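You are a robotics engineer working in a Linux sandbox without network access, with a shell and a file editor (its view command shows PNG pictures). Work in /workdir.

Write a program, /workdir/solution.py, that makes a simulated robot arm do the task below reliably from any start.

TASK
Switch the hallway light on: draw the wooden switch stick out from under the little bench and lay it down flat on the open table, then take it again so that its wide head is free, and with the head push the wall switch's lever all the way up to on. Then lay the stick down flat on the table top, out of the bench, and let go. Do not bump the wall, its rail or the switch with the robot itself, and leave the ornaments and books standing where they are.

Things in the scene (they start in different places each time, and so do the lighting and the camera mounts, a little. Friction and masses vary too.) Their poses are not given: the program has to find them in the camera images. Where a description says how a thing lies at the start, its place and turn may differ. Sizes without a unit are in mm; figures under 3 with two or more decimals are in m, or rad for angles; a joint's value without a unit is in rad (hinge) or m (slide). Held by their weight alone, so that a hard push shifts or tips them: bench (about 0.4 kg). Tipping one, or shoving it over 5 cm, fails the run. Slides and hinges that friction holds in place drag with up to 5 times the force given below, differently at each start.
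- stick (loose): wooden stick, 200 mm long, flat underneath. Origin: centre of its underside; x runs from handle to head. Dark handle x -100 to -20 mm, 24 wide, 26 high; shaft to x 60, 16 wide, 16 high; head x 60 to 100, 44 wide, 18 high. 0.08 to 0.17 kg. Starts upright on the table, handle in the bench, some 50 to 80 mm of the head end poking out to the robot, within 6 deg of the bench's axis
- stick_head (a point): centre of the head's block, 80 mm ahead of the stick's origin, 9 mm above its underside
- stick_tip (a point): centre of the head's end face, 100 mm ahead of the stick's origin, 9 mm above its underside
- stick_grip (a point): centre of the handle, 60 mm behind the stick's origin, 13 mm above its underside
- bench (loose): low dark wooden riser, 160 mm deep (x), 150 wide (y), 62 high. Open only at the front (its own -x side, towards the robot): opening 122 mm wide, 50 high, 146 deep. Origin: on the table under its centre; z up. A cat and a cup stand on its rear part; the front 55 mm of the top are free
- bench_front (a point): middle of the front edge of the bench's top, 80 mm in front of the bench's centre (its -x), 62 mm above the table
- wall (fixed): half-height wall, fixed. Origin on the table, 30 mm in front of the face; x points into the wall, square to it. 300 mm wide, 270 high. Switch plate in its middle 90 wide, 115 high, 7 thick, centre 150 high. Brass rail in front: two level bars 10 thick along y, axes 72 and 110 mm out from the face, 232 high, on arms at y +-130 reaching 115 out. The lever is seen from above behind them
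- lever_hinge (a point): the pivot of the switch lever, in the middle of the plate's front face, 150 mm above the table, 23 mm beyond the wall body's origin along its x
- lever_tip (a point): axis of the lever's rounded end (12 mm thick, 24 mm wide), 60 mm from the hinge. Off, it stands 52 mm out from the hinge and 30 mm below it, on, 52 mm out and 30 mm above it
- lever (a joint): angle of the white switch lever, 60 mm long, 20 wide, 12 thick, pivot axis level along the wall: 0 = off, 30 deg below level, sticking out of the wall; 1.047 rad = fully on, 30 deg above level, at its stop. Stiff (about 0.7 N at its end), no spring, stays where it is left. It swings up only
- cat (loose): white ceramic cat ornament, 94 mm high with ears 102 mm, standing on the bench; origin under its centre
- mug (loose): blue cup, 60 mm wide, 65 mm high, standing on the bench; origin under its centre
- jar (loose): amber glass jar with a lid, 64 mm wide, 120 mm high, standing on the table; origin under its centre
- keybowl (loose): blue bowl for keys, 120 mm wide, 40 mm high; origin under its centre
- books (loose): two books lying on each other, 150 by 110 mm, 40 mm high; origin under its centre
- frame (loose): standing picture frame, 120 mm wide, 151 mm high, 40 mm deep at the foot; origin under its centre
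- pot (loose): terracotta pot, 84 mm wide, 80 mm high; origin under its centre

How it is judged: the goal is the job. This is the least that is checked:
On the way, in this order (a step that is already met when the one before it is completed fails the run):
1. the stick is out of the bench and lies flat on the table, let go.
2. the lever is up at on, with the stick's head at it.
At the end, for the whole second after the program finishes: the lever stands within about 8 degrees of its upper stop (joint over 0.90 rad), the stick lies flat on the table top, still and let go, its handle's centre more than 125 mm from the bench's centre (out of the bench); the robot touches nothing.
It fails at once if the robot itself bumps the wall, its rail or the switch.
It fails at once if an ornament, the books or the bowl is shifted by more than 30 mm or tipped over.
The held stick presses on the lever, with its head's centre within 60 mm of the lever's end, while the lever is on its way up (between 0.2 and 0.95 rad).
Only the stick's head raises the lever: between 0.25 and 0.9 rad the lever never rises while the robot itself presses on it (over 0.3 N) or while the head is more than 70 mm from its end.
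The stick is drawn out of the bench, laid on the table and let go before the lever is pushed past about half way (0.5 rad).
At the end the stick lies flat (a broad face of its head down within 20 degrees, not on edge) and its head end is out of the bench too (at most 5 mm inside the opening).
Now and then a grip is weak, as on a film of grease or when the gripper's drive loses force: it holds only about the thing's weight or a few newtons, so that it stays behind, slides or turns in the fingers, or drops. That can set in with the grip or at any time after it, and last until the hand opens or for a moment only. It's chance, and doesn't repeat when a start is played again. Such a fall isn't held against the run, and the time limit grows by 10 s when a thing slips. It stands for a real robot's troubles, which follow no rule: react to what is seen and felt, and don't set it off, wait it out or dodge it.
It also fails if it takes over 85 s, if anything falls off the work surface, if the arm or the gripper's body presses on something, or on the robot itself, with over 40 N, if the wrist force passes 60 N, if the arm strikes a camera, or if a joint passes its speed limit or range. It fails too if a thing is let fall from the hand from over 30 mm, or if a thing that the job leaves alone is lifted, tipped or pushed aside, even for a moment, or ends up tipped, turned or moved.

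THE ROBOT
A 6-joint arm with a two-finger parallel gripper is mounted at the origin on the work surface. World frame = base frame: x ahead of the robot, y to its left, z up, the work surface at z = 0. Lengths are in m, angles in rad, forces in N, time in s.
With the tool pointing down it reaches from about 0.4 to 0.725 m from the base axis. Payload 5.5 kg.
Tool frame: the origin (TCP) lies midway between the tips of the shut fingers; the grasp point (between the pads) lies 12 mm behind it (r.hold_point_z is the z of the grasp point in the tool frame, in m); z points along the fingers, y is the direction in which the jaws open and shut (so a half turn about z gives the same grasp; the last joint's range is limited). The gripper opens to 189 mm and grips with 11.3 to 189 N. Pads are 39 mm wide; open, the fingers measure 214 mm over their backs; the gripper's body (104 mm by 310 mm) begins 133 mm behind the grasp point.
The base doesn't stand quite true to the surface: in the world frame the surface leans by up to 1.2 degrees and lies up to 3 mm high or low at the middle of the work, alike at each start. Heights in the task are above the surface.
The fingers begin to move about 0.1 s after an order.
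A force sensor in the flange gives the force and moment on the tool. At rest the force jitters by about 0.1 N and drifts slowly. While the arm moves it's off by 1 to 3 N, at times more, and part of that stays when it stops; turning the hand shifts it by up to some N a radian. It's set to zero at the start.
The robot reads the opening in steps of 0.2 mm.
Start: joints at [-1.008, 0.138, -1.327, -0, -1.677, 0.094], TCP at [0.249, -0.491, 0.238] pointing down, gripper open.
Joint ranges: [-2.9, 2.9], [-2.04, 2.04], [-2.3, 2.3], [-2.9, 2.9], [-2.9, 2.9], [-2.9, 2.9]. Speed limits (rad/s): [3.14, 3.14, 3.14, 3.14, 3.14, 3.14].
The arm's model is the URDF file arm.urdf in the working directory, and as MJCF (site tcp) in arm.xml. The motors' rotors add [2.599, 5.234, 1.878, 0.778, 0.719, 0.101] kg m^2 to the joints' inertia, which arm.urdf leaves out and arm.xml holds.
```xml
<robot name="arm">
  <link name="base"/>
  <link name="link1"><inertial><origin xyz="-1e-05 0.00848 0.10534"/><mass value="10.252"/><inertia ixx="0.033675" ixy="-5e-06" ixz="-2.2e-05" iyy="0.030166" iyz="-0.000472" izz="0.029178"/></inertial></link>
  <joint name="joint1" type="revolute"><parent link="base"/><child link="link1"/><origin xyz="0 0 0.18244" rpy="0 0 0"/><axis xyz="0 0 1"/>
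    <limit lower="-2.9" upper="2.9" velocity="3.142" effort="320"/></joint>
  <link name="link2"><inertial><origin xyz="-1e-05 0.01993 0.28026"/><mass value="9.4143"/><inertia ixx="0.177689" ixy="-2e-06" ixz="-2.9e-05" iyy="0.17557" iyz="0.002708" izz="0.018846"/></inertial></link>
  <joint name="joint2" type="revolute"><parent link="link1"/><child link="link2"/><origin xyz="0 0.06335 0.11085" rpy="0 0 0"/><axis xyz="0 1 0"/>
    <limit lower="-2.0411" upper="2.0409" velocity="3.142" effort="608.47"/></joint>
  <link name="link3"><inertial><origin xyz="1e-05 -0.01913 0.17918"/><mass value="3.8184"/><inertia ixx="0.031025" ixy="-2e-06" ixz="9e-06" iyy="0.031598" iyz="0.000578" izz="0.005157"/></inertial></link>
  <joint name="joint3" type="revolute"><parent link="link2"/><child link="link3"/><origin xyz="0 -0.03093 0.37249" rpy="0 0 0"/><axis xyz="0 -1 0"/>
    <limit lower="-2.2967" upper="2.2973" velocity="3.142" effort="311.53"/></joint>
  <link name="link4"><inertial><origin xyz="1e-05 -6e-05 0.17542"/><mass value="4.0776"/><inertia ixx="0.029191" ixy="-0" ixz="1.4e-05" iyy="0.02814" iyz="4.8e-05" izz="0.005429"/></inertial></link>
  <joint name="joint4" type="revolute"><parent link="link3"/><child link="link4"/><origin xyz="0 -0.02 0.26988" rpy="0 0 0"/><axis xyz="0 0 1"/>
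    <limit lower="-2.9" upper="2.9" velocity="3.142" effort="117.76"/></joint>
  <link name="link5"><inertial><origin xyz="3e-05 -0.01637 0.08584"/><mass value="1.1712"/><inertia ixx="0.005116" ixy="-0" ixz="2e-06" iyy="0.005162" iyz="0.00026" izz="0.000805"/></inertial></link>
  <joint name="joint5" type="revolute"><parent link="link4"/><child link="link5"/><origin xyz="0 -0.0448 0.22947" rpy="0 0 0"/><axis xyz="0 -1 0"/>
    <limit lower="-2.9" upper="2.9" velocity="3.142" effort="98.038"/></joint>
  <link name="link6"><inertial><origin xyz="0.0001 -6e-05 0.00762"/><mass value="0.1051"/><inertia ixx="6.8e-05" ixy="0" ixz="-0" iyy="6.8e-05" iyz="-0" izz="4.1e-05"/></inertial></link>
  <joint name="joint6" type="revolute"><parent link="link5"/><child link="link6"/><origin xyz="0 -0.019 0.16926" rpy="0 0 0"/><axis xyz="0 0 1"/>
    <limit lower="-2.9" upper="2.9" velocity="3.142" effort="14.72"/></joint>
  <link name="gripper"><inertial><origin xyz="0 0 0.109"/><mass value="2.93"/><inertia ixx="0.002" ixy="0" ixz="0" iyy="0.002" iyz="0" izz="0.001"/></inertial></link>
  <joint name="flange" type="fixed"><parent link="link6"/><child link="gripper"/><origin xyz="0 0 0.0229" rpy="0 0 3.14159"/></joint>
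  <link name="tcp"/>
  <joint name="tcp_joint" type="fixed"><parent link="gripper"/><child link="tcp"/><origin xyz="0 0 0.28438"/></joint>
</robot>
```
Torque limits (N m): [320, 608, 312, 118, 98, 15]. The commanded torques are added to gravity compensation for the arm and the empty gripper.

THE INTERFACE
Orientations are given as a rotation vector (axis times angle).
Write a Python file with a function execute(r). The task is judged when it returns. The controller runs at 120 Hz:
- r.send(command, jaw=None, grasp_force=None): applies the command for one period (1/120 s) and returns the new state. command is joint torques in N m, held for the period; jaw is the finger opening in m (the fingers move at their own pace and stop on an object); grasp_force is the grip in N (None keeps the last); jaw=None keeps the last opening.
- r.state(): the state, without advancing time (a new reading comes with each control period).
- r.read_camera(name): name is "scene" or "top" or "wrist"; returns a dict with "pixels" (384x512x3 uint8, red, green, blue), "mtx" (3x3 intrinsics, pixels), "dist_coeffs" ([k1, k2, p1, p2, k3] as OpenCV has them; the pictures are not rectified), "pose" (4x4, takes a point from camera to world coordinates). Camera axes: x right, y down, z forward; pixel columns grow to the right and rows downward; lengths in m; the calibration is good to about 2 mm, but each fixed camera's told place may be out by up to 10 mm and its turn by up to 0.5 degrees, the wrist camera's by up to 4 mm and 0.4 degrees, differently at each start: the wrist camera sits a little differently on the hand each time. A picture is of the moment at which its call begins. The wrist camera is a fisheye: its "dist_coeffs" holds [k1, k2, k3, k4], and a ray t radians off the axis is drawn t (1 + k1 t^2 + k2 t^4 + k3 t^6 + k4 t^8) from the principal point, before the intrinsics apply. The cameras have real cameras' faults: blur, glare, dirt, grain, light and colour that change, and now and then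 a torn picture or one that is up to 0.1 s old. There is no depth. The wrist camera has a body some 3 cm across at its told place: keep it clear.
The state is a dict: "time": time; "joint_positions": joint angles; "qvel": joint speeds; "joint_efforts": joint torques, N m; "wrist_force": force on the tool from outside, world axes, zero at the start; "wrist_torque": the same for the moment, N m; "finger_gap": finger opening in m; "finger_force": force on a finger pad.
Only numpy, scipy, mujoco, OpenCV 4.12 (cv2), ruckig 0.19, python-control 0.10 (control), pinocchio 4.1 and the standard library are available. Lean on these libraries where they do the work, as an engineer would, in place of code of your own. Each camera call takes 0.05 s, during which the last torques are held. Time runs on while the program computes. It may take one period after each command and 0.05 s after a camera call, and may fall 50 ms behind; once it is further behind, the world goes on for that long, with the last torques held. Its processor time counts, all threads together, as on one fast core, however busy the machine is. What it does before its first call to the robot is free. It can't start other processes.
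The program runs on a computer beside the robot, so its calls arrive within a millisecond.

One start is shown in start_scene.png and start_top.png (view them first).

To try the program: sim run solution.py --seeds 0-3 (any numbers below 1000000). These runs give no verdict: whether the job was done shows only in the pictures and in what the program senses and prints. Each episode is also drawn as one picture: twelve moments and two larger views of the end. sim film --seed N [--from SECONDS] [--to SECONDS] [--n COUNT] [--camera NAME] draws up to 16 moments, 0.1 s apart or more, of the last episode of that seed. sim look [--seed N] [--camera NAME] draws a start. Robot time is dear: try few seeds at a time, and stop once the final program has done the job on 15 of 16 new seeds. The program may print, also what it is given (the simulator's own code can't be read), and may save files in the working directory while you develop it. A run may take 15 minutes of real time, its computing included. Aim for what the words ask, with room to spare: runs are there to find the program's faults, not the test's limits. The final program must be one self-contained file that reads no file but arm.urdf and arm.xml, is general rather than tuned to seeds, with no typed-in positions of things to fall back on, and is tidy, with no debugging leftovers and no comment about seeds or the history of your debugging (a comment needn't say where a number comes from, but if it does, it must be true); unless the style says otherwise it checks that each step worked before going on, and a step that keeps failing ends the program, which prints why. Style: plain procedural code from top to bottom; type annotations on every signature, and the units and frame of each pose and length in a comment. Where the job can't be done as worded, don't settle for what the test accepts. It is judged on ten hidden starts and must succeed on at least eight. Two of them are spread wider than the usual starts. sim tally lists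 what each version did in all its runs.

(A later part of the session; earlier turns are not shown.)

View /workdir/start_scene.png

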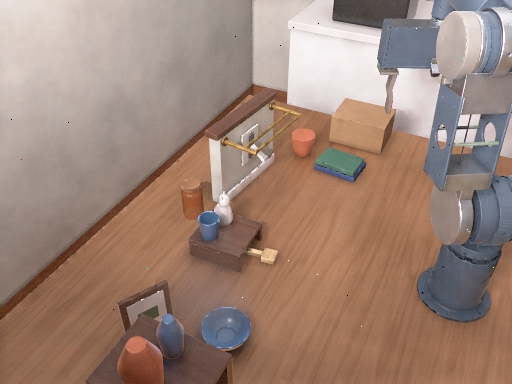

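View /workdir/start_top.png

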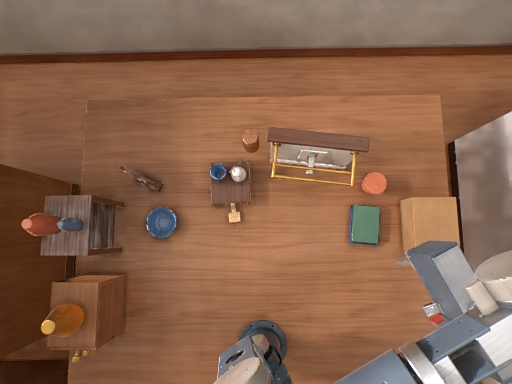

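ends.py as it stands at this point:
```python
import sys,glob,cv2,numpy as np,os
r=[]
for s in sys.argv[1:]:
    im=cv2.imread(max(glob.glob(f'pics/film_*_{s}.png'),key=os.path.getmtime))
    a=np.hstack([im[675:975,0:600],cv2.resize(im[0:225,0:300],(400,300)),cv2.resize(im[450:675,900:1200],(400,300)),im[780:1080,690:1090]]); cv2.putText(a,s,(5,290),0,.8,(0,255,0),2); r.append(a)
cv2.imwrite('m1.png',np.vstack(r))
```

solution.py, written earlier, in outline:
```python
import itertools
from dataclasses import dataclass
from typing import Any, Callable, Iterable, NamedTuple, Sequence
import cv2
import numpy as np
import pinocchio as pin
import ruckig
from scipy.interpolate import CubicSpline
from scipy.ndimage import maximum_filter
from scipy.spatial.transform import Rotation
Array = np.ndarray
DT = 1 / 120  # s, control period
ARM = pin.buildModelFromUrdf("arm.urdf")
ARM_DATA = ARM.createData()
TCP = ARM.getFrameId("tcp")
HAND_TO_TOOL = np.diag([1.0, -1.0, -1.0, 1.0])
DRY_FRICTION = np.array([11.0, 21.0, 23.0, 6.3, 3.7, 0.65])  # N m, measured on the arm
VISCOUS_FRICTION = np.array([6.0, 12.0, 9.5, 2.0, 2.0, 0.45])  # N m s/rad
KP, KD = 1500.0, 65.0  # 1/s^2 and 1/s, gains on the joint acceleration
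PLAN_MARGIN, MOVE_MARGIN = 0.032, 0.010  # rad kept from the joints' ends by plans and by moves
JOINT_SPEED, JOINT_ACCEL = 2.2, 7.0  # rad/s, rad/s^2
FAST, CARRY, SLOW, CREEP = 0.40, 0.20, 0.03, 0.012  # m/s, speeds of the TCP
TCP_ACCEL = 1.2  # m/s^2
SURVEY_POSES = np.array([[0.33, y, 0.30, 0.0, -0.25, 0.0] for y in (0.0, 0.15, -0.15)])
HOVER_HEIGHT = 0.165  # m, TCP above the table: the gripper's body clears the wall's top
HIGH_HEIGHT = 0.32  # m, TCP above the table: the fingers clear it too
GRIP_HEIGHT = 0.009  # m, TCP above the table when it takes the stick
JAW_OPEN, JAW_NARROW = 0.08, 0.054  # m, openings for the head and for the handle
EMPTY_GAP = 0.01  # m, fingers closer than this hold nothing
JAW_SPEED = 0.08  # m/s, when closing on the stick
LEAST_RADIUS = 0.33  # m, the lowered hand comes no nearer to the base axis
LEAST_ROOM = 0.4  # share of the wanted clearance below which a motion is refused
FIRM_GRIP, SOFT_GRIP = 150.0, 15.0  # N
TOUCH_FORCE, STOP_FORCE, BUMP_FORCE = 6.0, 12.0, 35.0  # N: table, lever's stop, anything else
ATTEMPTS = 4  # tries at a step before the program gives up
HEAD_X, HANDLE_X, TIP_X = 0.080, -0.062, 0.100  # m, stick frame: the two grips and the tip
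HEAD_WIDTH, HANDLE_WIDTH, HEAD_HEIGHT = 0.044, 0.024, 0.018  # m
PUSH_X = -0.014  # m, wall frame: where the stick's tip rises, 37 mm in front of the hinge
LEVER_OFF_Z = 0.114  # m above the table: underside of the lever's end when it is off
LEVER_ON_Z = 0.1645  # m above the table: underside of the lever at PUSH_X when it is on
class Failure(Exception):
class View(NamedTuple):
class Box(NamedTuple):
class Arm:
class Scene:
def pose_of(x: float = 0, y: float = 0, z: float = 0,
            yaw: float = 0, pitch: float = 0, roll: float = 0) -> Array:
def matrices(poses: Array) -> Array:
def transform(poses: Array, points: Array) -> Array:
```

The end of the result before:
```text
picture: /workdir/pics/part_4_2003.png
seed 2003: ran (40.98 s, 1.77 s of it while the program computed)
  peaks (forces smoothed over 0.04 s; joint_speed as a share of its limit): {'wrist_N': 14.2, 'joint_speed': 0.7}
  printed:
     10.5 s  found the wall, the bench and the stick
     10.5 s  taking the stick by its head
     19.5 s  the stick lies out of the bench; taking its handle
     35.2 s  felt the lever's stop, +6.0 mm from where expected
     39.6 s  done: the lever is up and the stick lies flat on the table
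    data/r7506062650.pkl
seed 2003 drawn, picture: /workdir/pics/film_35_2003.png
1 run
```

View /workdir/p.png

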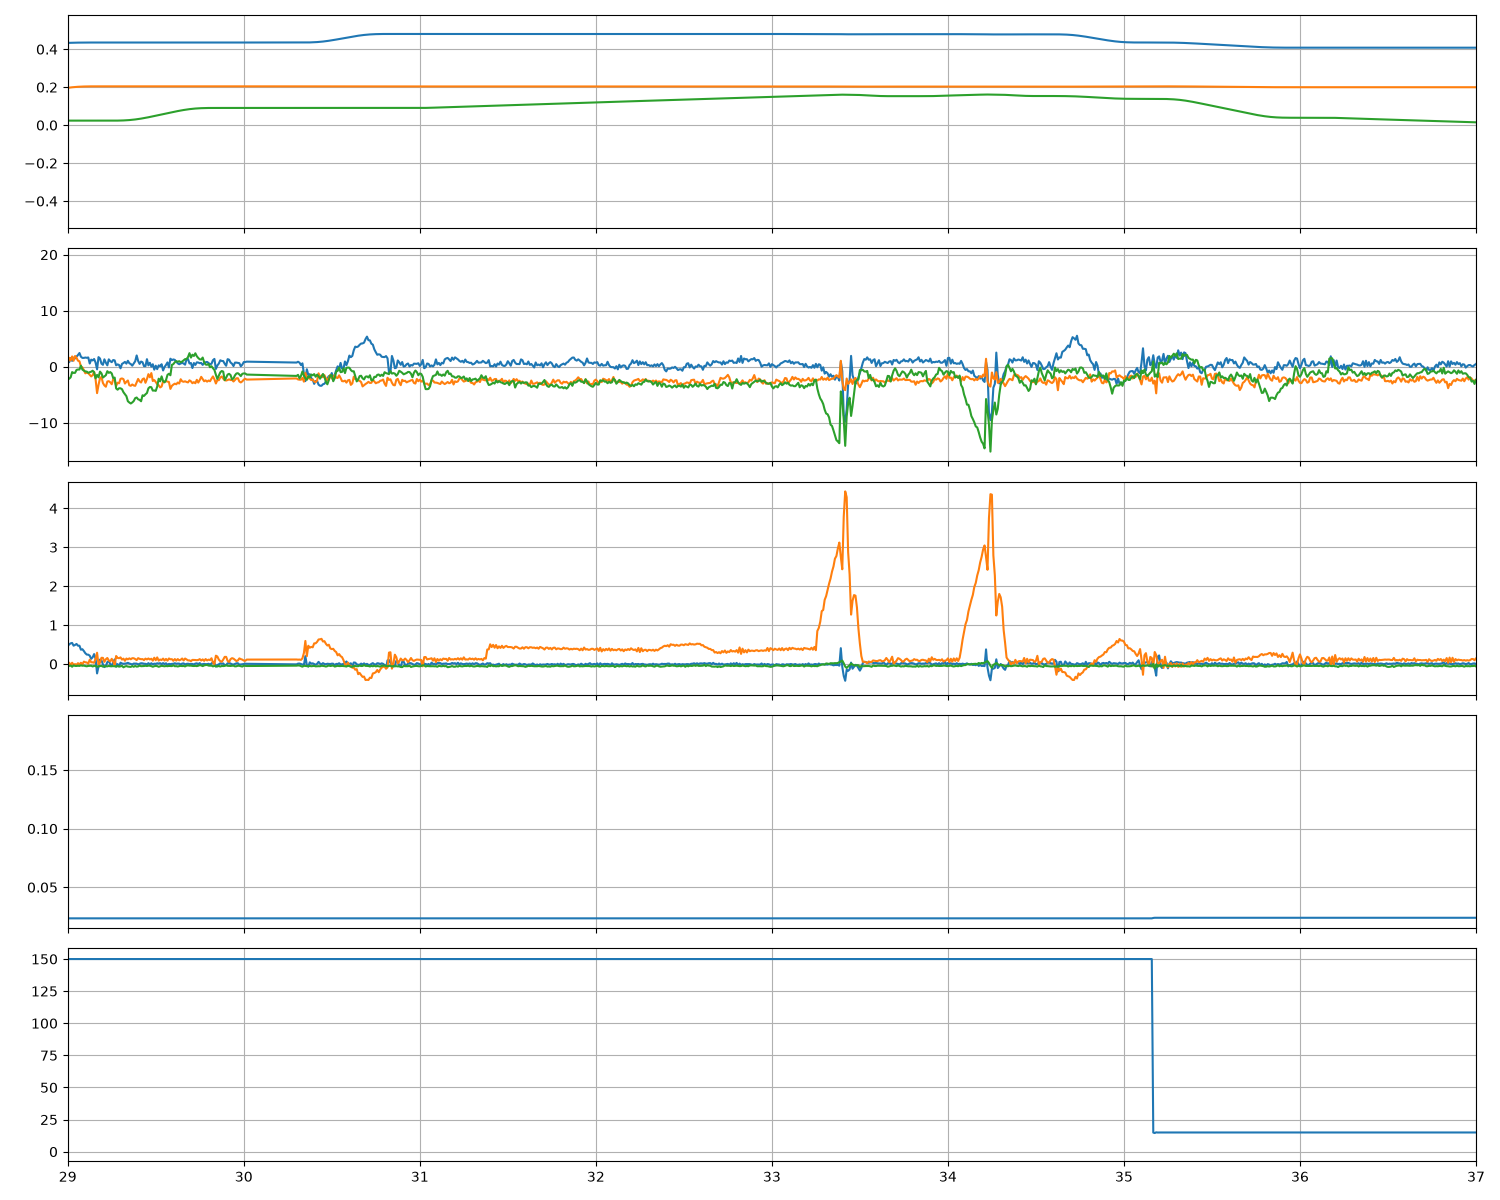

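```bash
cd /workdir; sim run solution.py --seeds 2004-2009 | grep -v drawn; python3 ends.py 2004 2005 2006 2007 2008 2009
```

View /workdir/m1.png

```text
seed 2004: ran (39.71 s, 1.68 s of it while the program computed)
  peaks (forces smoothed over 0.04 s; joint_speed as a share of its limit): {'wrist_N': 11.89, 'joint_speed': 0.7}
  printed:
     10.5 s  found the wall, the bench and the stick
     10.5 s  taking the stick by its head
     19.6 s  the stick lies out of the bench; taking its handle
     34.1 s  felt the lever's stop, +1.6 mm from where expected
     38.4 s  done: the lever is up and the stick lies flat on the table
seed 2005: ran (39.26 s, 1.85 s of it while the program computed)
  peaks (forces smoothed over 0.04 s; joint_speed as a share of its limit): {'wrist_N': 12.43, 'joint_speed': 0.7}
  printed:
     10.8 s  found the wall, the bench and the stick
     10.8 s  taking the stick by its head
     19.8 s  the stick lies out of the bench; taking its handle
     33.7 s  felt the lever's stop, +4.3 mm from where expected
     38.0 s  done: the lever is up and the stick lies flat on the table
seed 2006: ran (39.84 s, 1.61 s of it while the program computed)
  peaks (forces smoothed over 0.04 s; joint_speed as a share of its limit): {'wrist_N': 12.36, 'joint_speed': 0.7}
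  printed:
     10.9 s  found the wall, the bench and the stick
     10.9 s  taking the stick by its head
     19.9 s  the stick lies out of the bench; taking its handle
     34.3 s  felt the lever's stop, +4.8 mm from where expected
     38.5 s  done: the lever is up and the stick lies flat on the table
seed 2007: ran (38.89 s, 1.65 s of it while the program computed)
  peaks (forces smoothed over 0.04 s; joint_speed as a share of its limit): {'wrist_N': 12.52, 'joint_speed': 0.7}
  printed:
     10.6 s  found the wall, the bench and the stick
     10.6 s  taking the stick by its head
     19.9 s  the stick lies out of the bench; taking its handle
     33.2 s  felt the lever's stop, +2.8 mm from where expected
     37.6 s  done: the lever is up and the stick lies flat on the table
seed 2008: ran (46.09 s, 3.38 s of it while the program computed)
  peaks (forces smoothed over 0.04 s; joint_speed as a share of its limit): {'wrist_N': 12.41, 'joint_speed': 0.7}
  printed:
     13.0 s  found the wall, the bench and the stick
     13.0 s  taking the stick by its head
     21.9 s  the stick is not where it was expected; searching
     25.4 s  the stick lies out of the bench; taking its handle
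     40.4 s  felt the lever's stop, +1.2 mm from where expected
     44.8 s  done: the lever is up and the stick lies flat on the table
seed 2009: ran (39.3 s, 1.62 s of it while the program computed)
  peaks (forces smoothed over 0.04 s; joint_speed as a share of its limit): {'wrist_N': 12.48, 'joint_speed': 0.7}
  printed:
     10.6 s  found the wall, the bench and the stick
     10.6 s  taking the stick by its head
     19.5 s  the stick lies out of the bench; taking its handle
     33.7 s  felt the lever's stop, +3.8 mm from where expected
     38.0 s  done: the lever is up and the stick lies flat on the table
6 run
```

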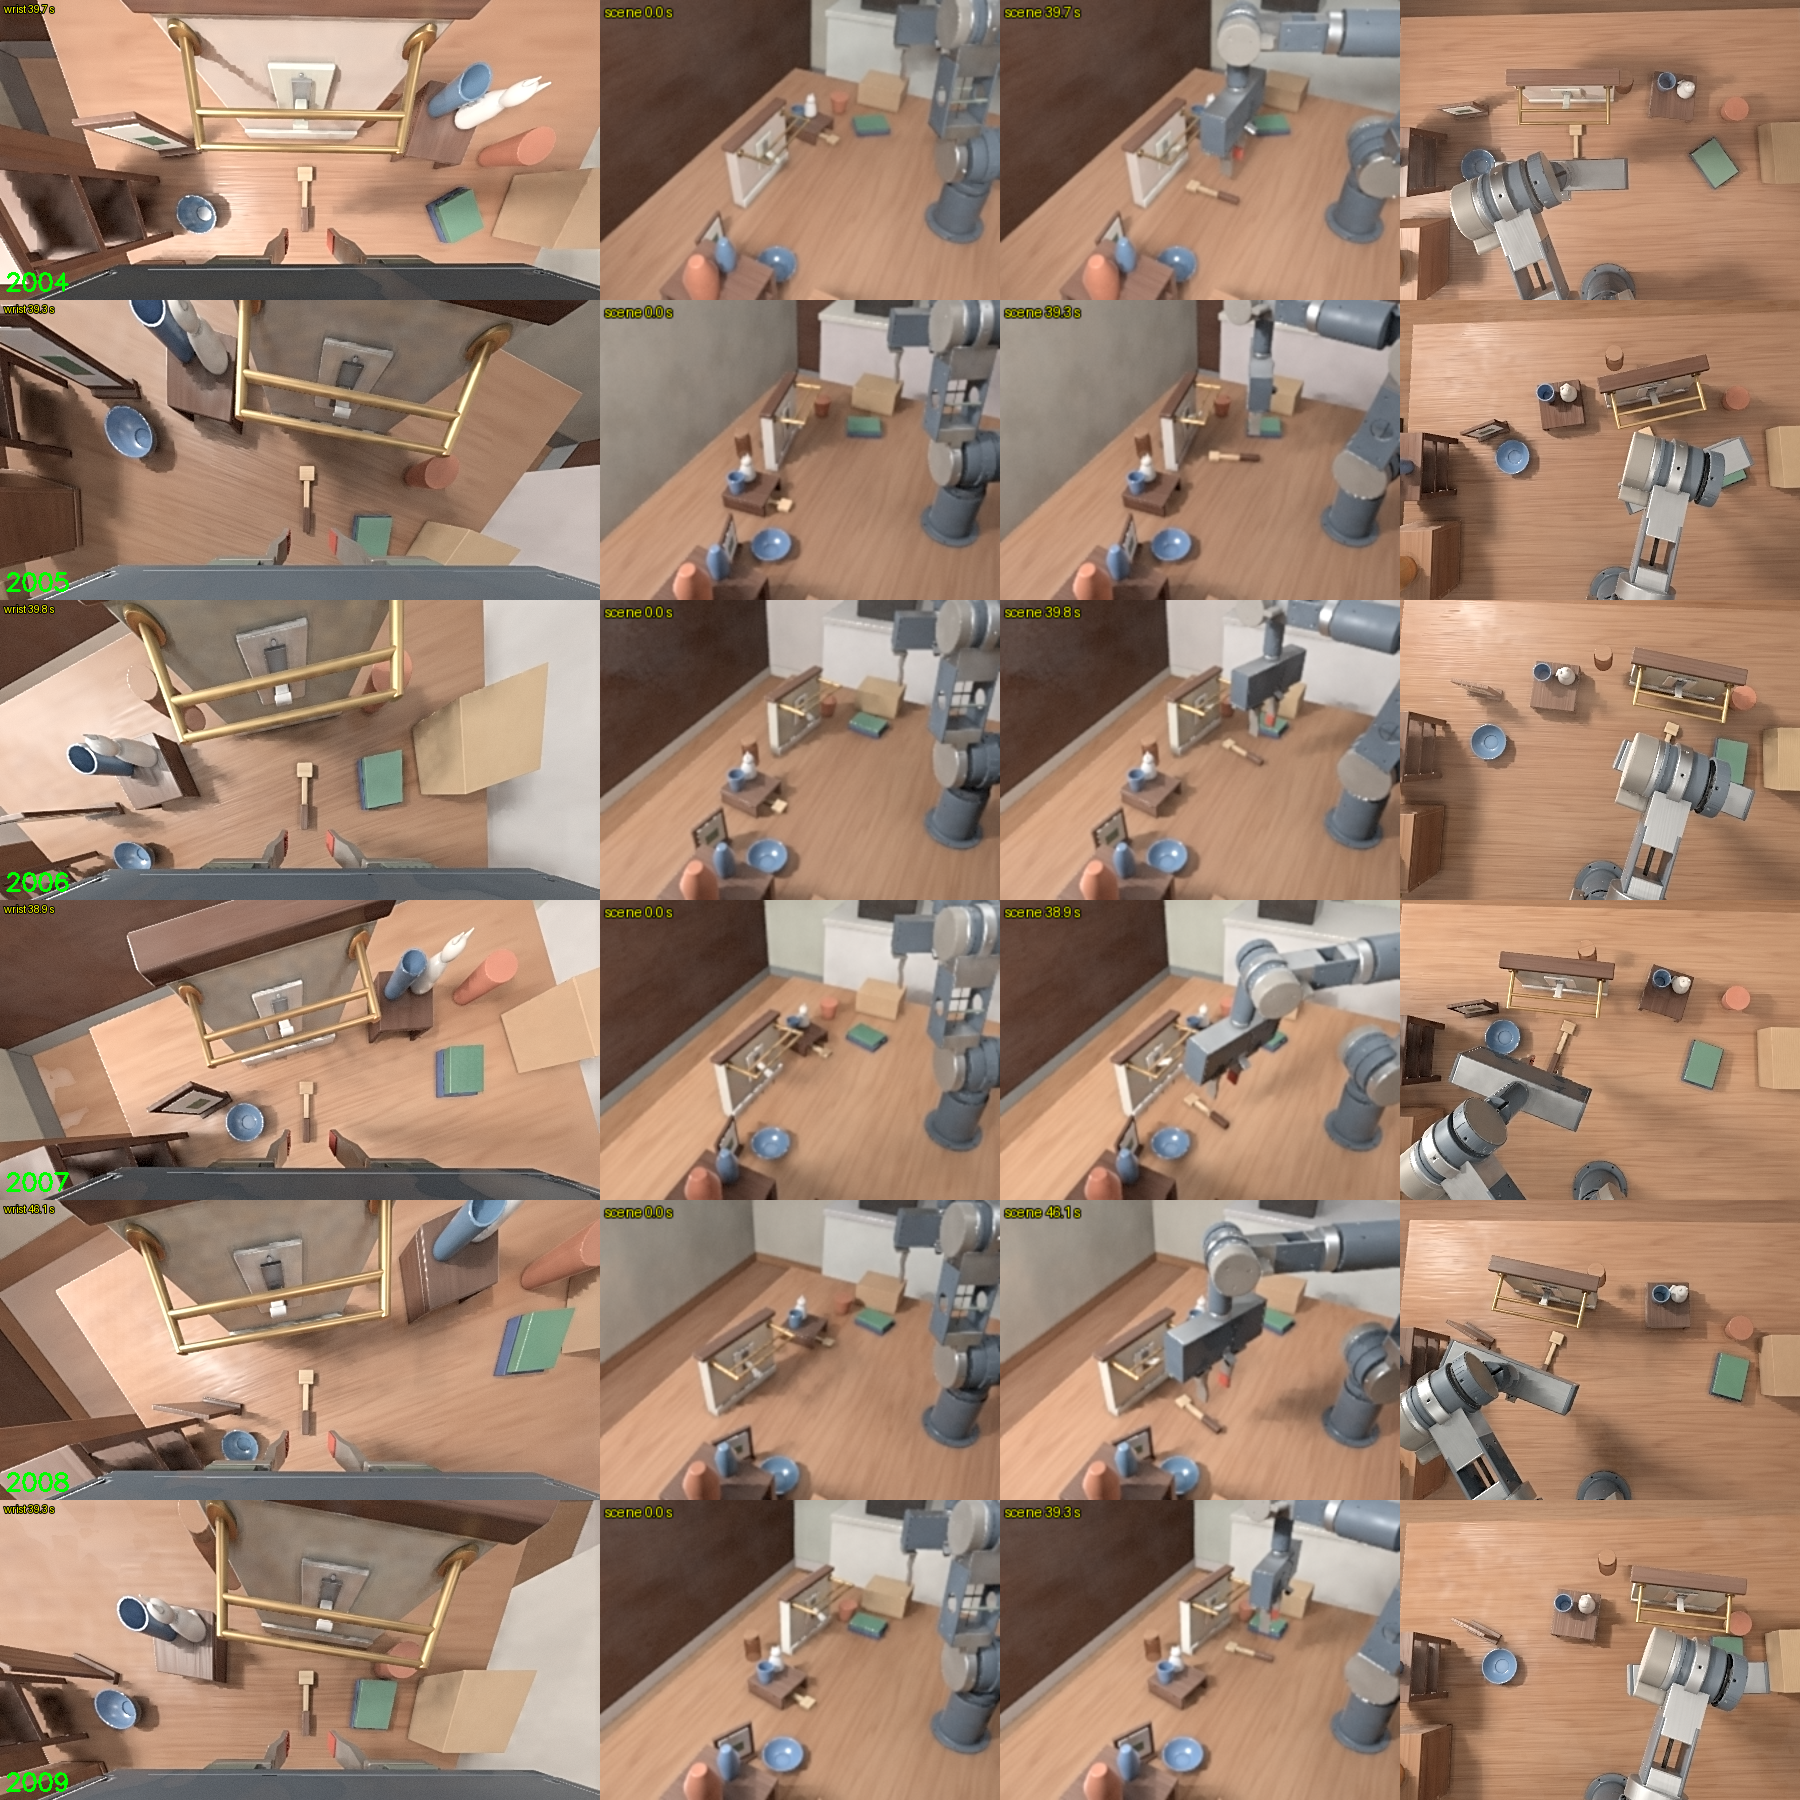

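```bash
cd /workdir; cat > t6.py <<'E'
import pickle,cv2,numpy as np
from solution import *
c=pickle.load(open('data/b03.pkl','rb'))['top'][0]; v=View(c['pose'],c['mtx'],c['dist_coeffs'],False,None,None)
L=np.load('layouts.npy'); seeds=[s for s in range(12,72) if s!=61]; out=[]
for i in np.argsort(-L[:,1,1])[:20]:
    im=cv2.resize(cv2.imread(f'tops/{seeds[i]}.png'),None,fx=2.5,fy=2.5,interpolation=cv2.INTER_CUBIC)
    for dx,col in((.09,(0,0,255)),(.004,(0,255,0))):
        P=transform(offset(L[i,1],pose_of(dx,0,0,np.pi)),np.array([(*p,.151) for p in rectangle(-.075,.052,-.155,.155)]))
        cv2.polylines(im,[np.int32(np.c_[project(v,P)]*2.5)],False,col,1)
    out.append(im[350:680,250:610])
cv2.imwrite('m2.png',np.vstack([np.hstack(out[i:i+5]) for i in range(0,20,5)]))
E
python3 t6.py
```

View /workdir/m2.png

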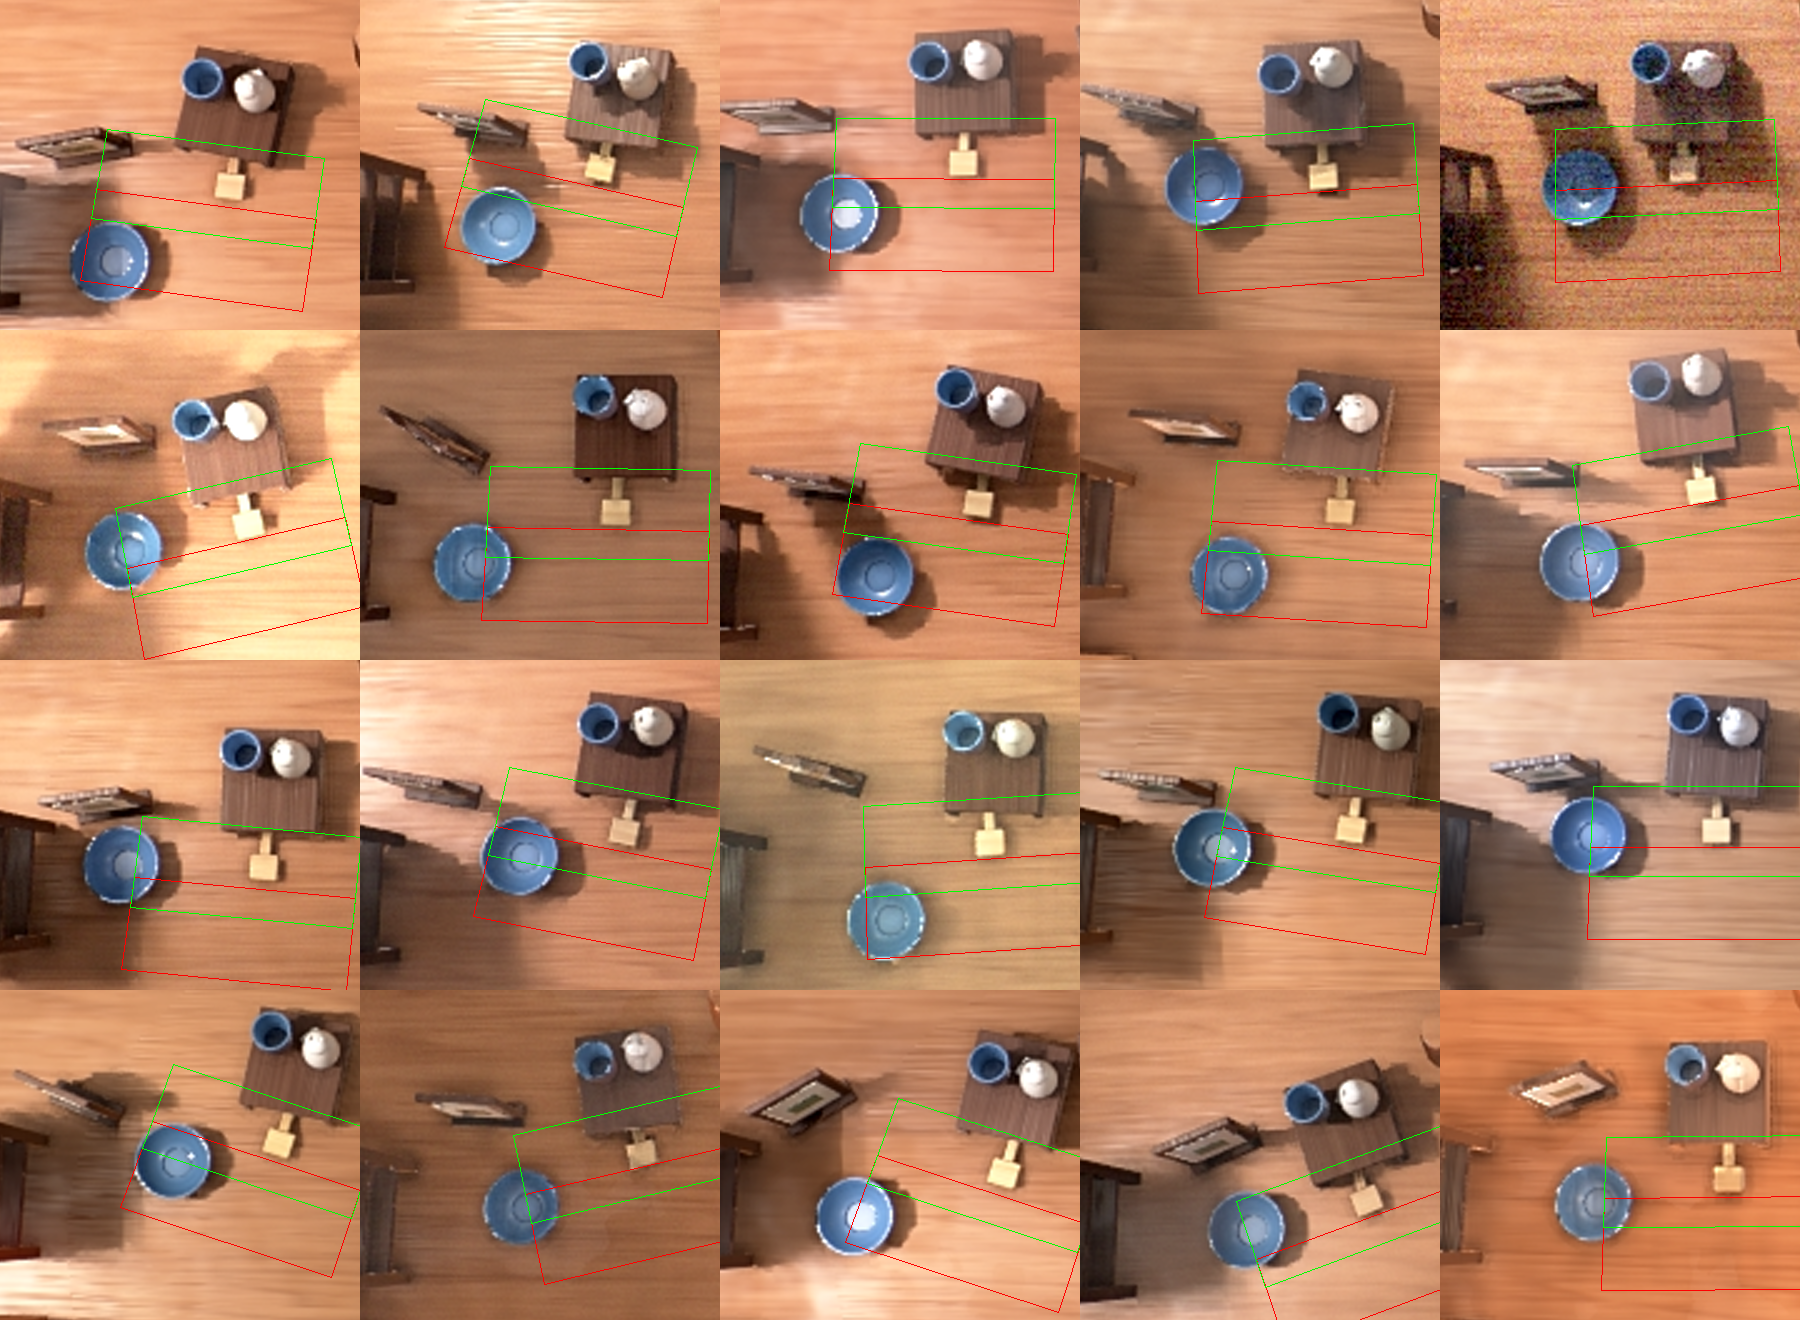

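```bash
cd /workdir; sim run solution.py --seeds 2010-2015 | grep -v drawn; python3 ends.py 2010 2011 2012 2013 2014 2015; sim tally solution.py
```

View /workdir/m1.png

```text
seed 2010: ran (39.8 s, 1.67 s of it while the program computed)
  peaks (forces smoothed over 0.04 s; joint_speed as a share of its limit): {'wrist_N': 12.98, 'joint_speed': 0.7}
  printed:
     10.5 s  found the wall, the bench and the stick
     10.5 s  taking the stick by its head
     19.8 s  the stick lies out of the bench; taking its handle
     34.3 s  felt the lever's stop, +3.9 mm from where expected
     38.5 s  done: the lever is up and the stick lies flat on the table
seed 2011: ran (40.43 s, 1.68 s of it while the program computed)
  peaks (forces smoothed over 0.04 s; joint_speed as a share of its limit): {'wrist_N': 12.34, 'joint_speed': 0.7}
  printed:
     10.8 s  found the wall, the bench and the stick
     10.8 s  taking the stick by its head
     19.7 s  the stick lies out of the bench; taking its handle
     34.6 s  felt the lever's stop, +3.0 mm from where expected
     39.1 s  done: the lever is up and the stick lies flat on the table
seed 2012: ran (43.97 s, 3.44 s of it while the program computed)
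  peaks (forces smoothed over 0.04 s; joint_speed as a share of its limit): {'wrist_N': 12.91, 'joint_speed': 0.7}
  printed:
     11.2 s  found the wall, the bench and the stick
     11.2 s  taking the stick by its head
     22.0 s  the stick lies out of the bench; taking its handle
     27.4 s  the grip is weak; gripping anew
     38.2 s  felt the lever's stop, -0.1 mm from where expected
     42.7 s  done: the lever is up and the stick lies flat on the table
seed 2013: ran (39.4 s, 1.59 s of it while the program computed)
  peaks (forces smoothed over 0.04 s; joint_speed as a share of its limit): {'wrist_N': 13.34, 'joint_speed': 0.7}
  printed:
     10.9 s  found the wall, the bench and the stick
     10.9 s  taking the stick by its head
     19.7 s  the stick lies out of the bench; taking its handle
     33.6 s  felt the lever's stop, +1.9 mm from where expected
     38.1 s  done: the lever is up and the stick lies flat on the table
seed 2014: ran (39.82 s, 1.68 s of it while the program computed)
  peaks (forces smoothed over 0.04 s; joint_speed as a share of its limit): {'wrist_N': 14.13, 'joint_speed': 0.7}
  printed:
     10.9 s  found the wall, the bench and the stick
     10.9 s  taking the stick by its head
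     19.8 s  the stick lies out of the bench; taking its handle
     34.4 s  felt the lever's stop, +23.4 mm from where expected
     38.5 s  done: the lever is up and the stick lies flat on the table
seed 2015: ran (41.53 s, 1.54 s of it while the program computed)
  peaks (forces smoothed over 0.04 s; joint_speed as a share of its limit): {'wrist_N': 12.24, 'joint_speed': 0.7}
  printed:
     10.4 s  found the wall, the bench and the stick
     10.4 s  taking the stick by its head
     14.5 s  the grip is weak; gripping anew
     20.8 s  the stick lies out of the bench; taking its handle
     35.9 s  felt the lever's stop, +1.8 mm from where expected
     40.2 s  done: the lever is up and the stick lies flat on the table
6 run
version 1, probe0.py: 1 runs, on seeds 0; peak wrist force 0 N, highest fall 0 mm, largest shift of a thing to be left alone 0 mm
version 2, probe1.py: 1 runs, on seeds 0; peak wrist force 42 N, highest fall 0 mm, largest shift of a thing to be left alone 0 mm
version 3, probe1.py: 8 runs, on seeds 0-2,5-6,8-9,11; peak wrist force 8 N, highest fall 0 mm, largest shift of a thing to be left alone 0 mm
version 4, dev.py: 14 runs, on seeds 0-2,5,34,37,57,61,63,1001,2003; peak wrist force 14 N, highest fall 0 mm, largest shift of a thing to be left alone 0 mm
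version 5, fault.py: 1 runs, on seeds 11; peak wrist force 12 N, highest fall 1 mm, largest shift of a thing to be left alone 0 mm
version 6, fault.py: 1 runs, on seeds 9; peak wrist force 12 N, highest fall 91 mm, largest shift of a thing to be left alone 0 mm
version 7, fault.py: 1 runs, on seeds 6; peak wrist force 17 N, highest fall 101 mm, largest shift of a thing to be left alone 0 mm
version 8, solution.py: 4 runs, on seeds 1000-1003; peak wrist force 20 N, highest fall 0 mm, largest shift of a thing to be left alone 0 mm
version 9, solution.py as it stands: 16 runs, on seeds 2000-2015; peak wrist force 15 N, highest fall 0 mm, largest shift of a thing to be left alone 0 mm
```

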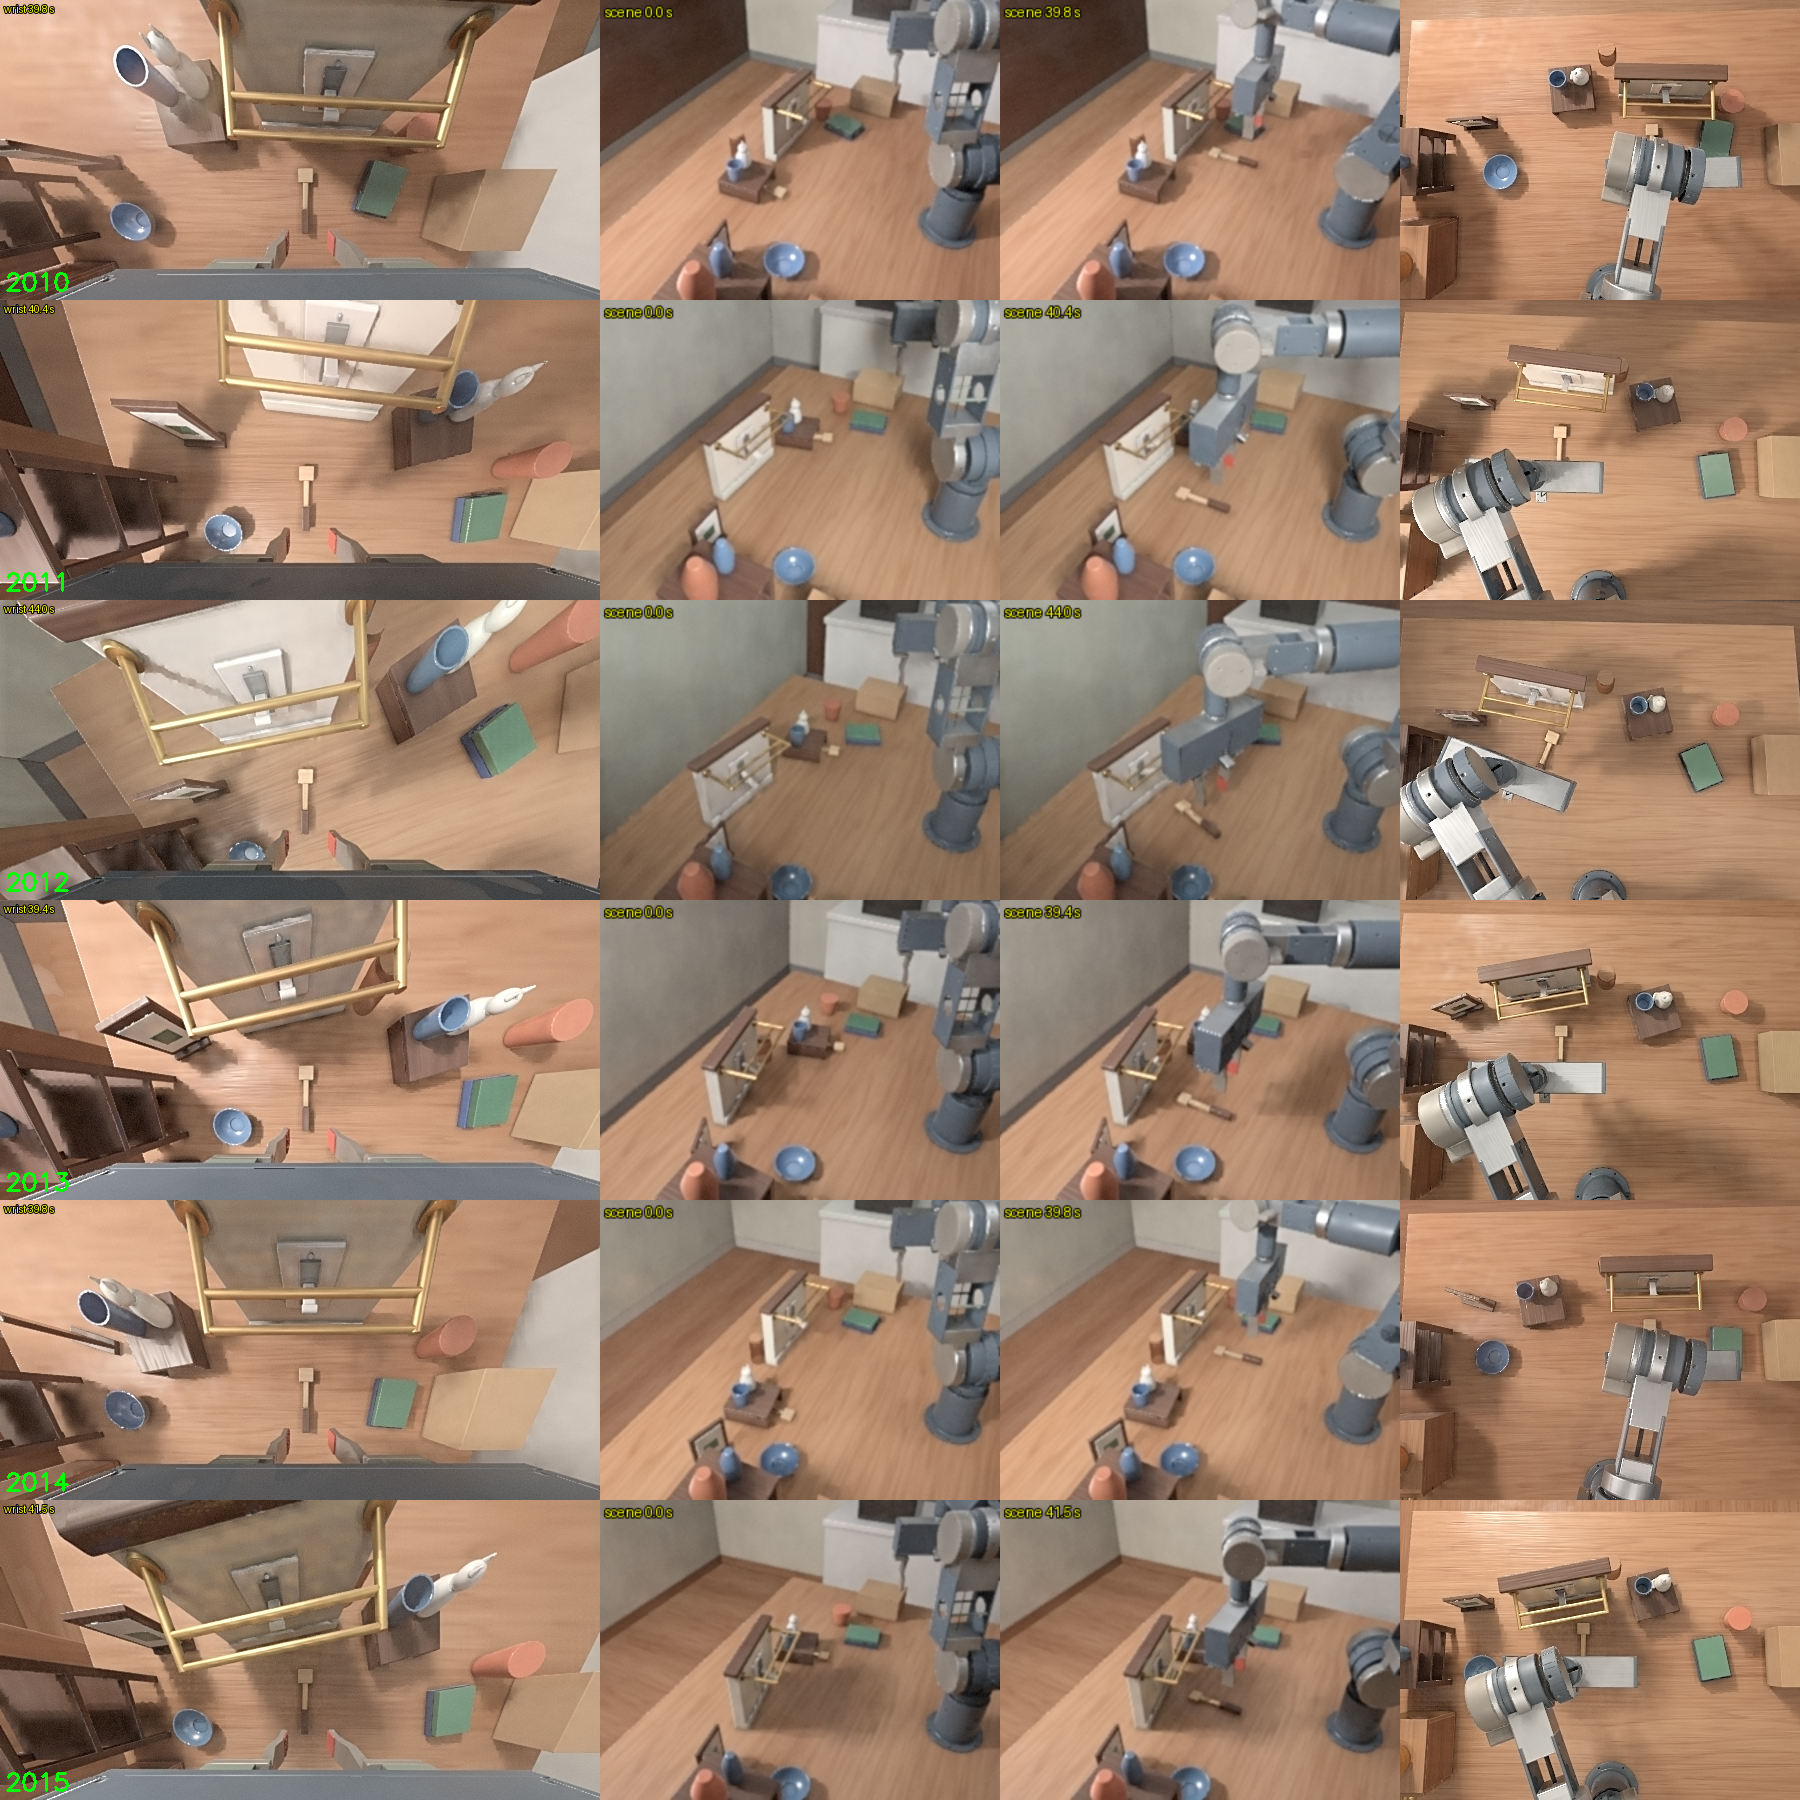

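```bash
cd /workdir; p=$(sim film --seed 2008 --from 17 --to 22 --n 12 --camera wrist | sed 's/picture: //'); cp $p m2.png; python3 - <<'E'
import ast
t=ast.parse(open('solution.py').read())
print([f.name for f in ast.walk(t) if isinstance(f,ast.FunctionDef) and (f.returns is None or any(a.annotation is None for a in f.args.args))], sum(isinstance(n,ast.Lambda) for n in ast.walk(t)))
names={n.id for n in ast.walk(t) if isinstance(n,ast.Name) and isinstance(n.ctx,ast.Load)}
print('unused',[f.name for f in t.body if isinstance(f,ast.FunctionDef) and f.name not in names],[n.id for s in t.body if isinstance(s,ast.Assign) for n in ast.walk(s.targets[0]) if isinstance(n,ast.Name) and n.id not in names])
E
grep -n -i -E 'seed|debug|open\(' solution.py; mkdir -p dev; mv an*.py ctl.py dev.py ends.py fault.py k.py mkfault.py o?.txt p*.png pl*.py probe*.py solution_debug.py t?.py vis.py layouts.npy m1.png tops data dev/; ls
```

View /workdir/m2.png

```text
[] 0
unused ['execute'] []
arm.urdf
arm.xml
dev
m2.png
pics
solution.py
start_scene.png
start_top.png
```

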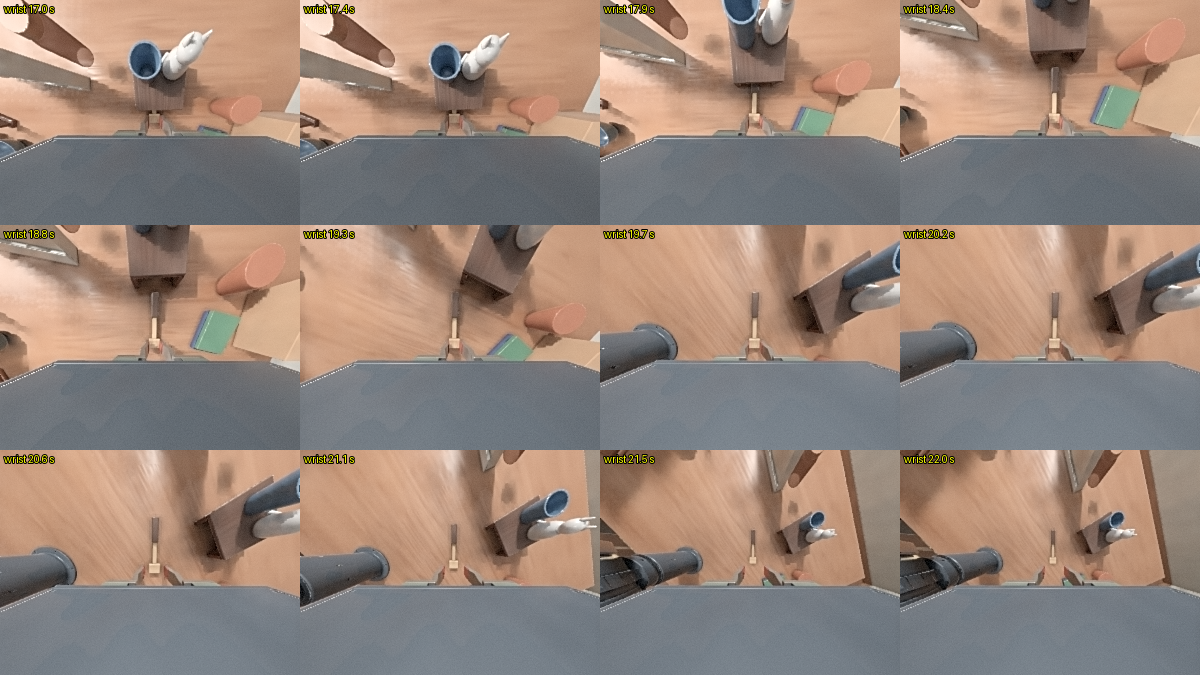

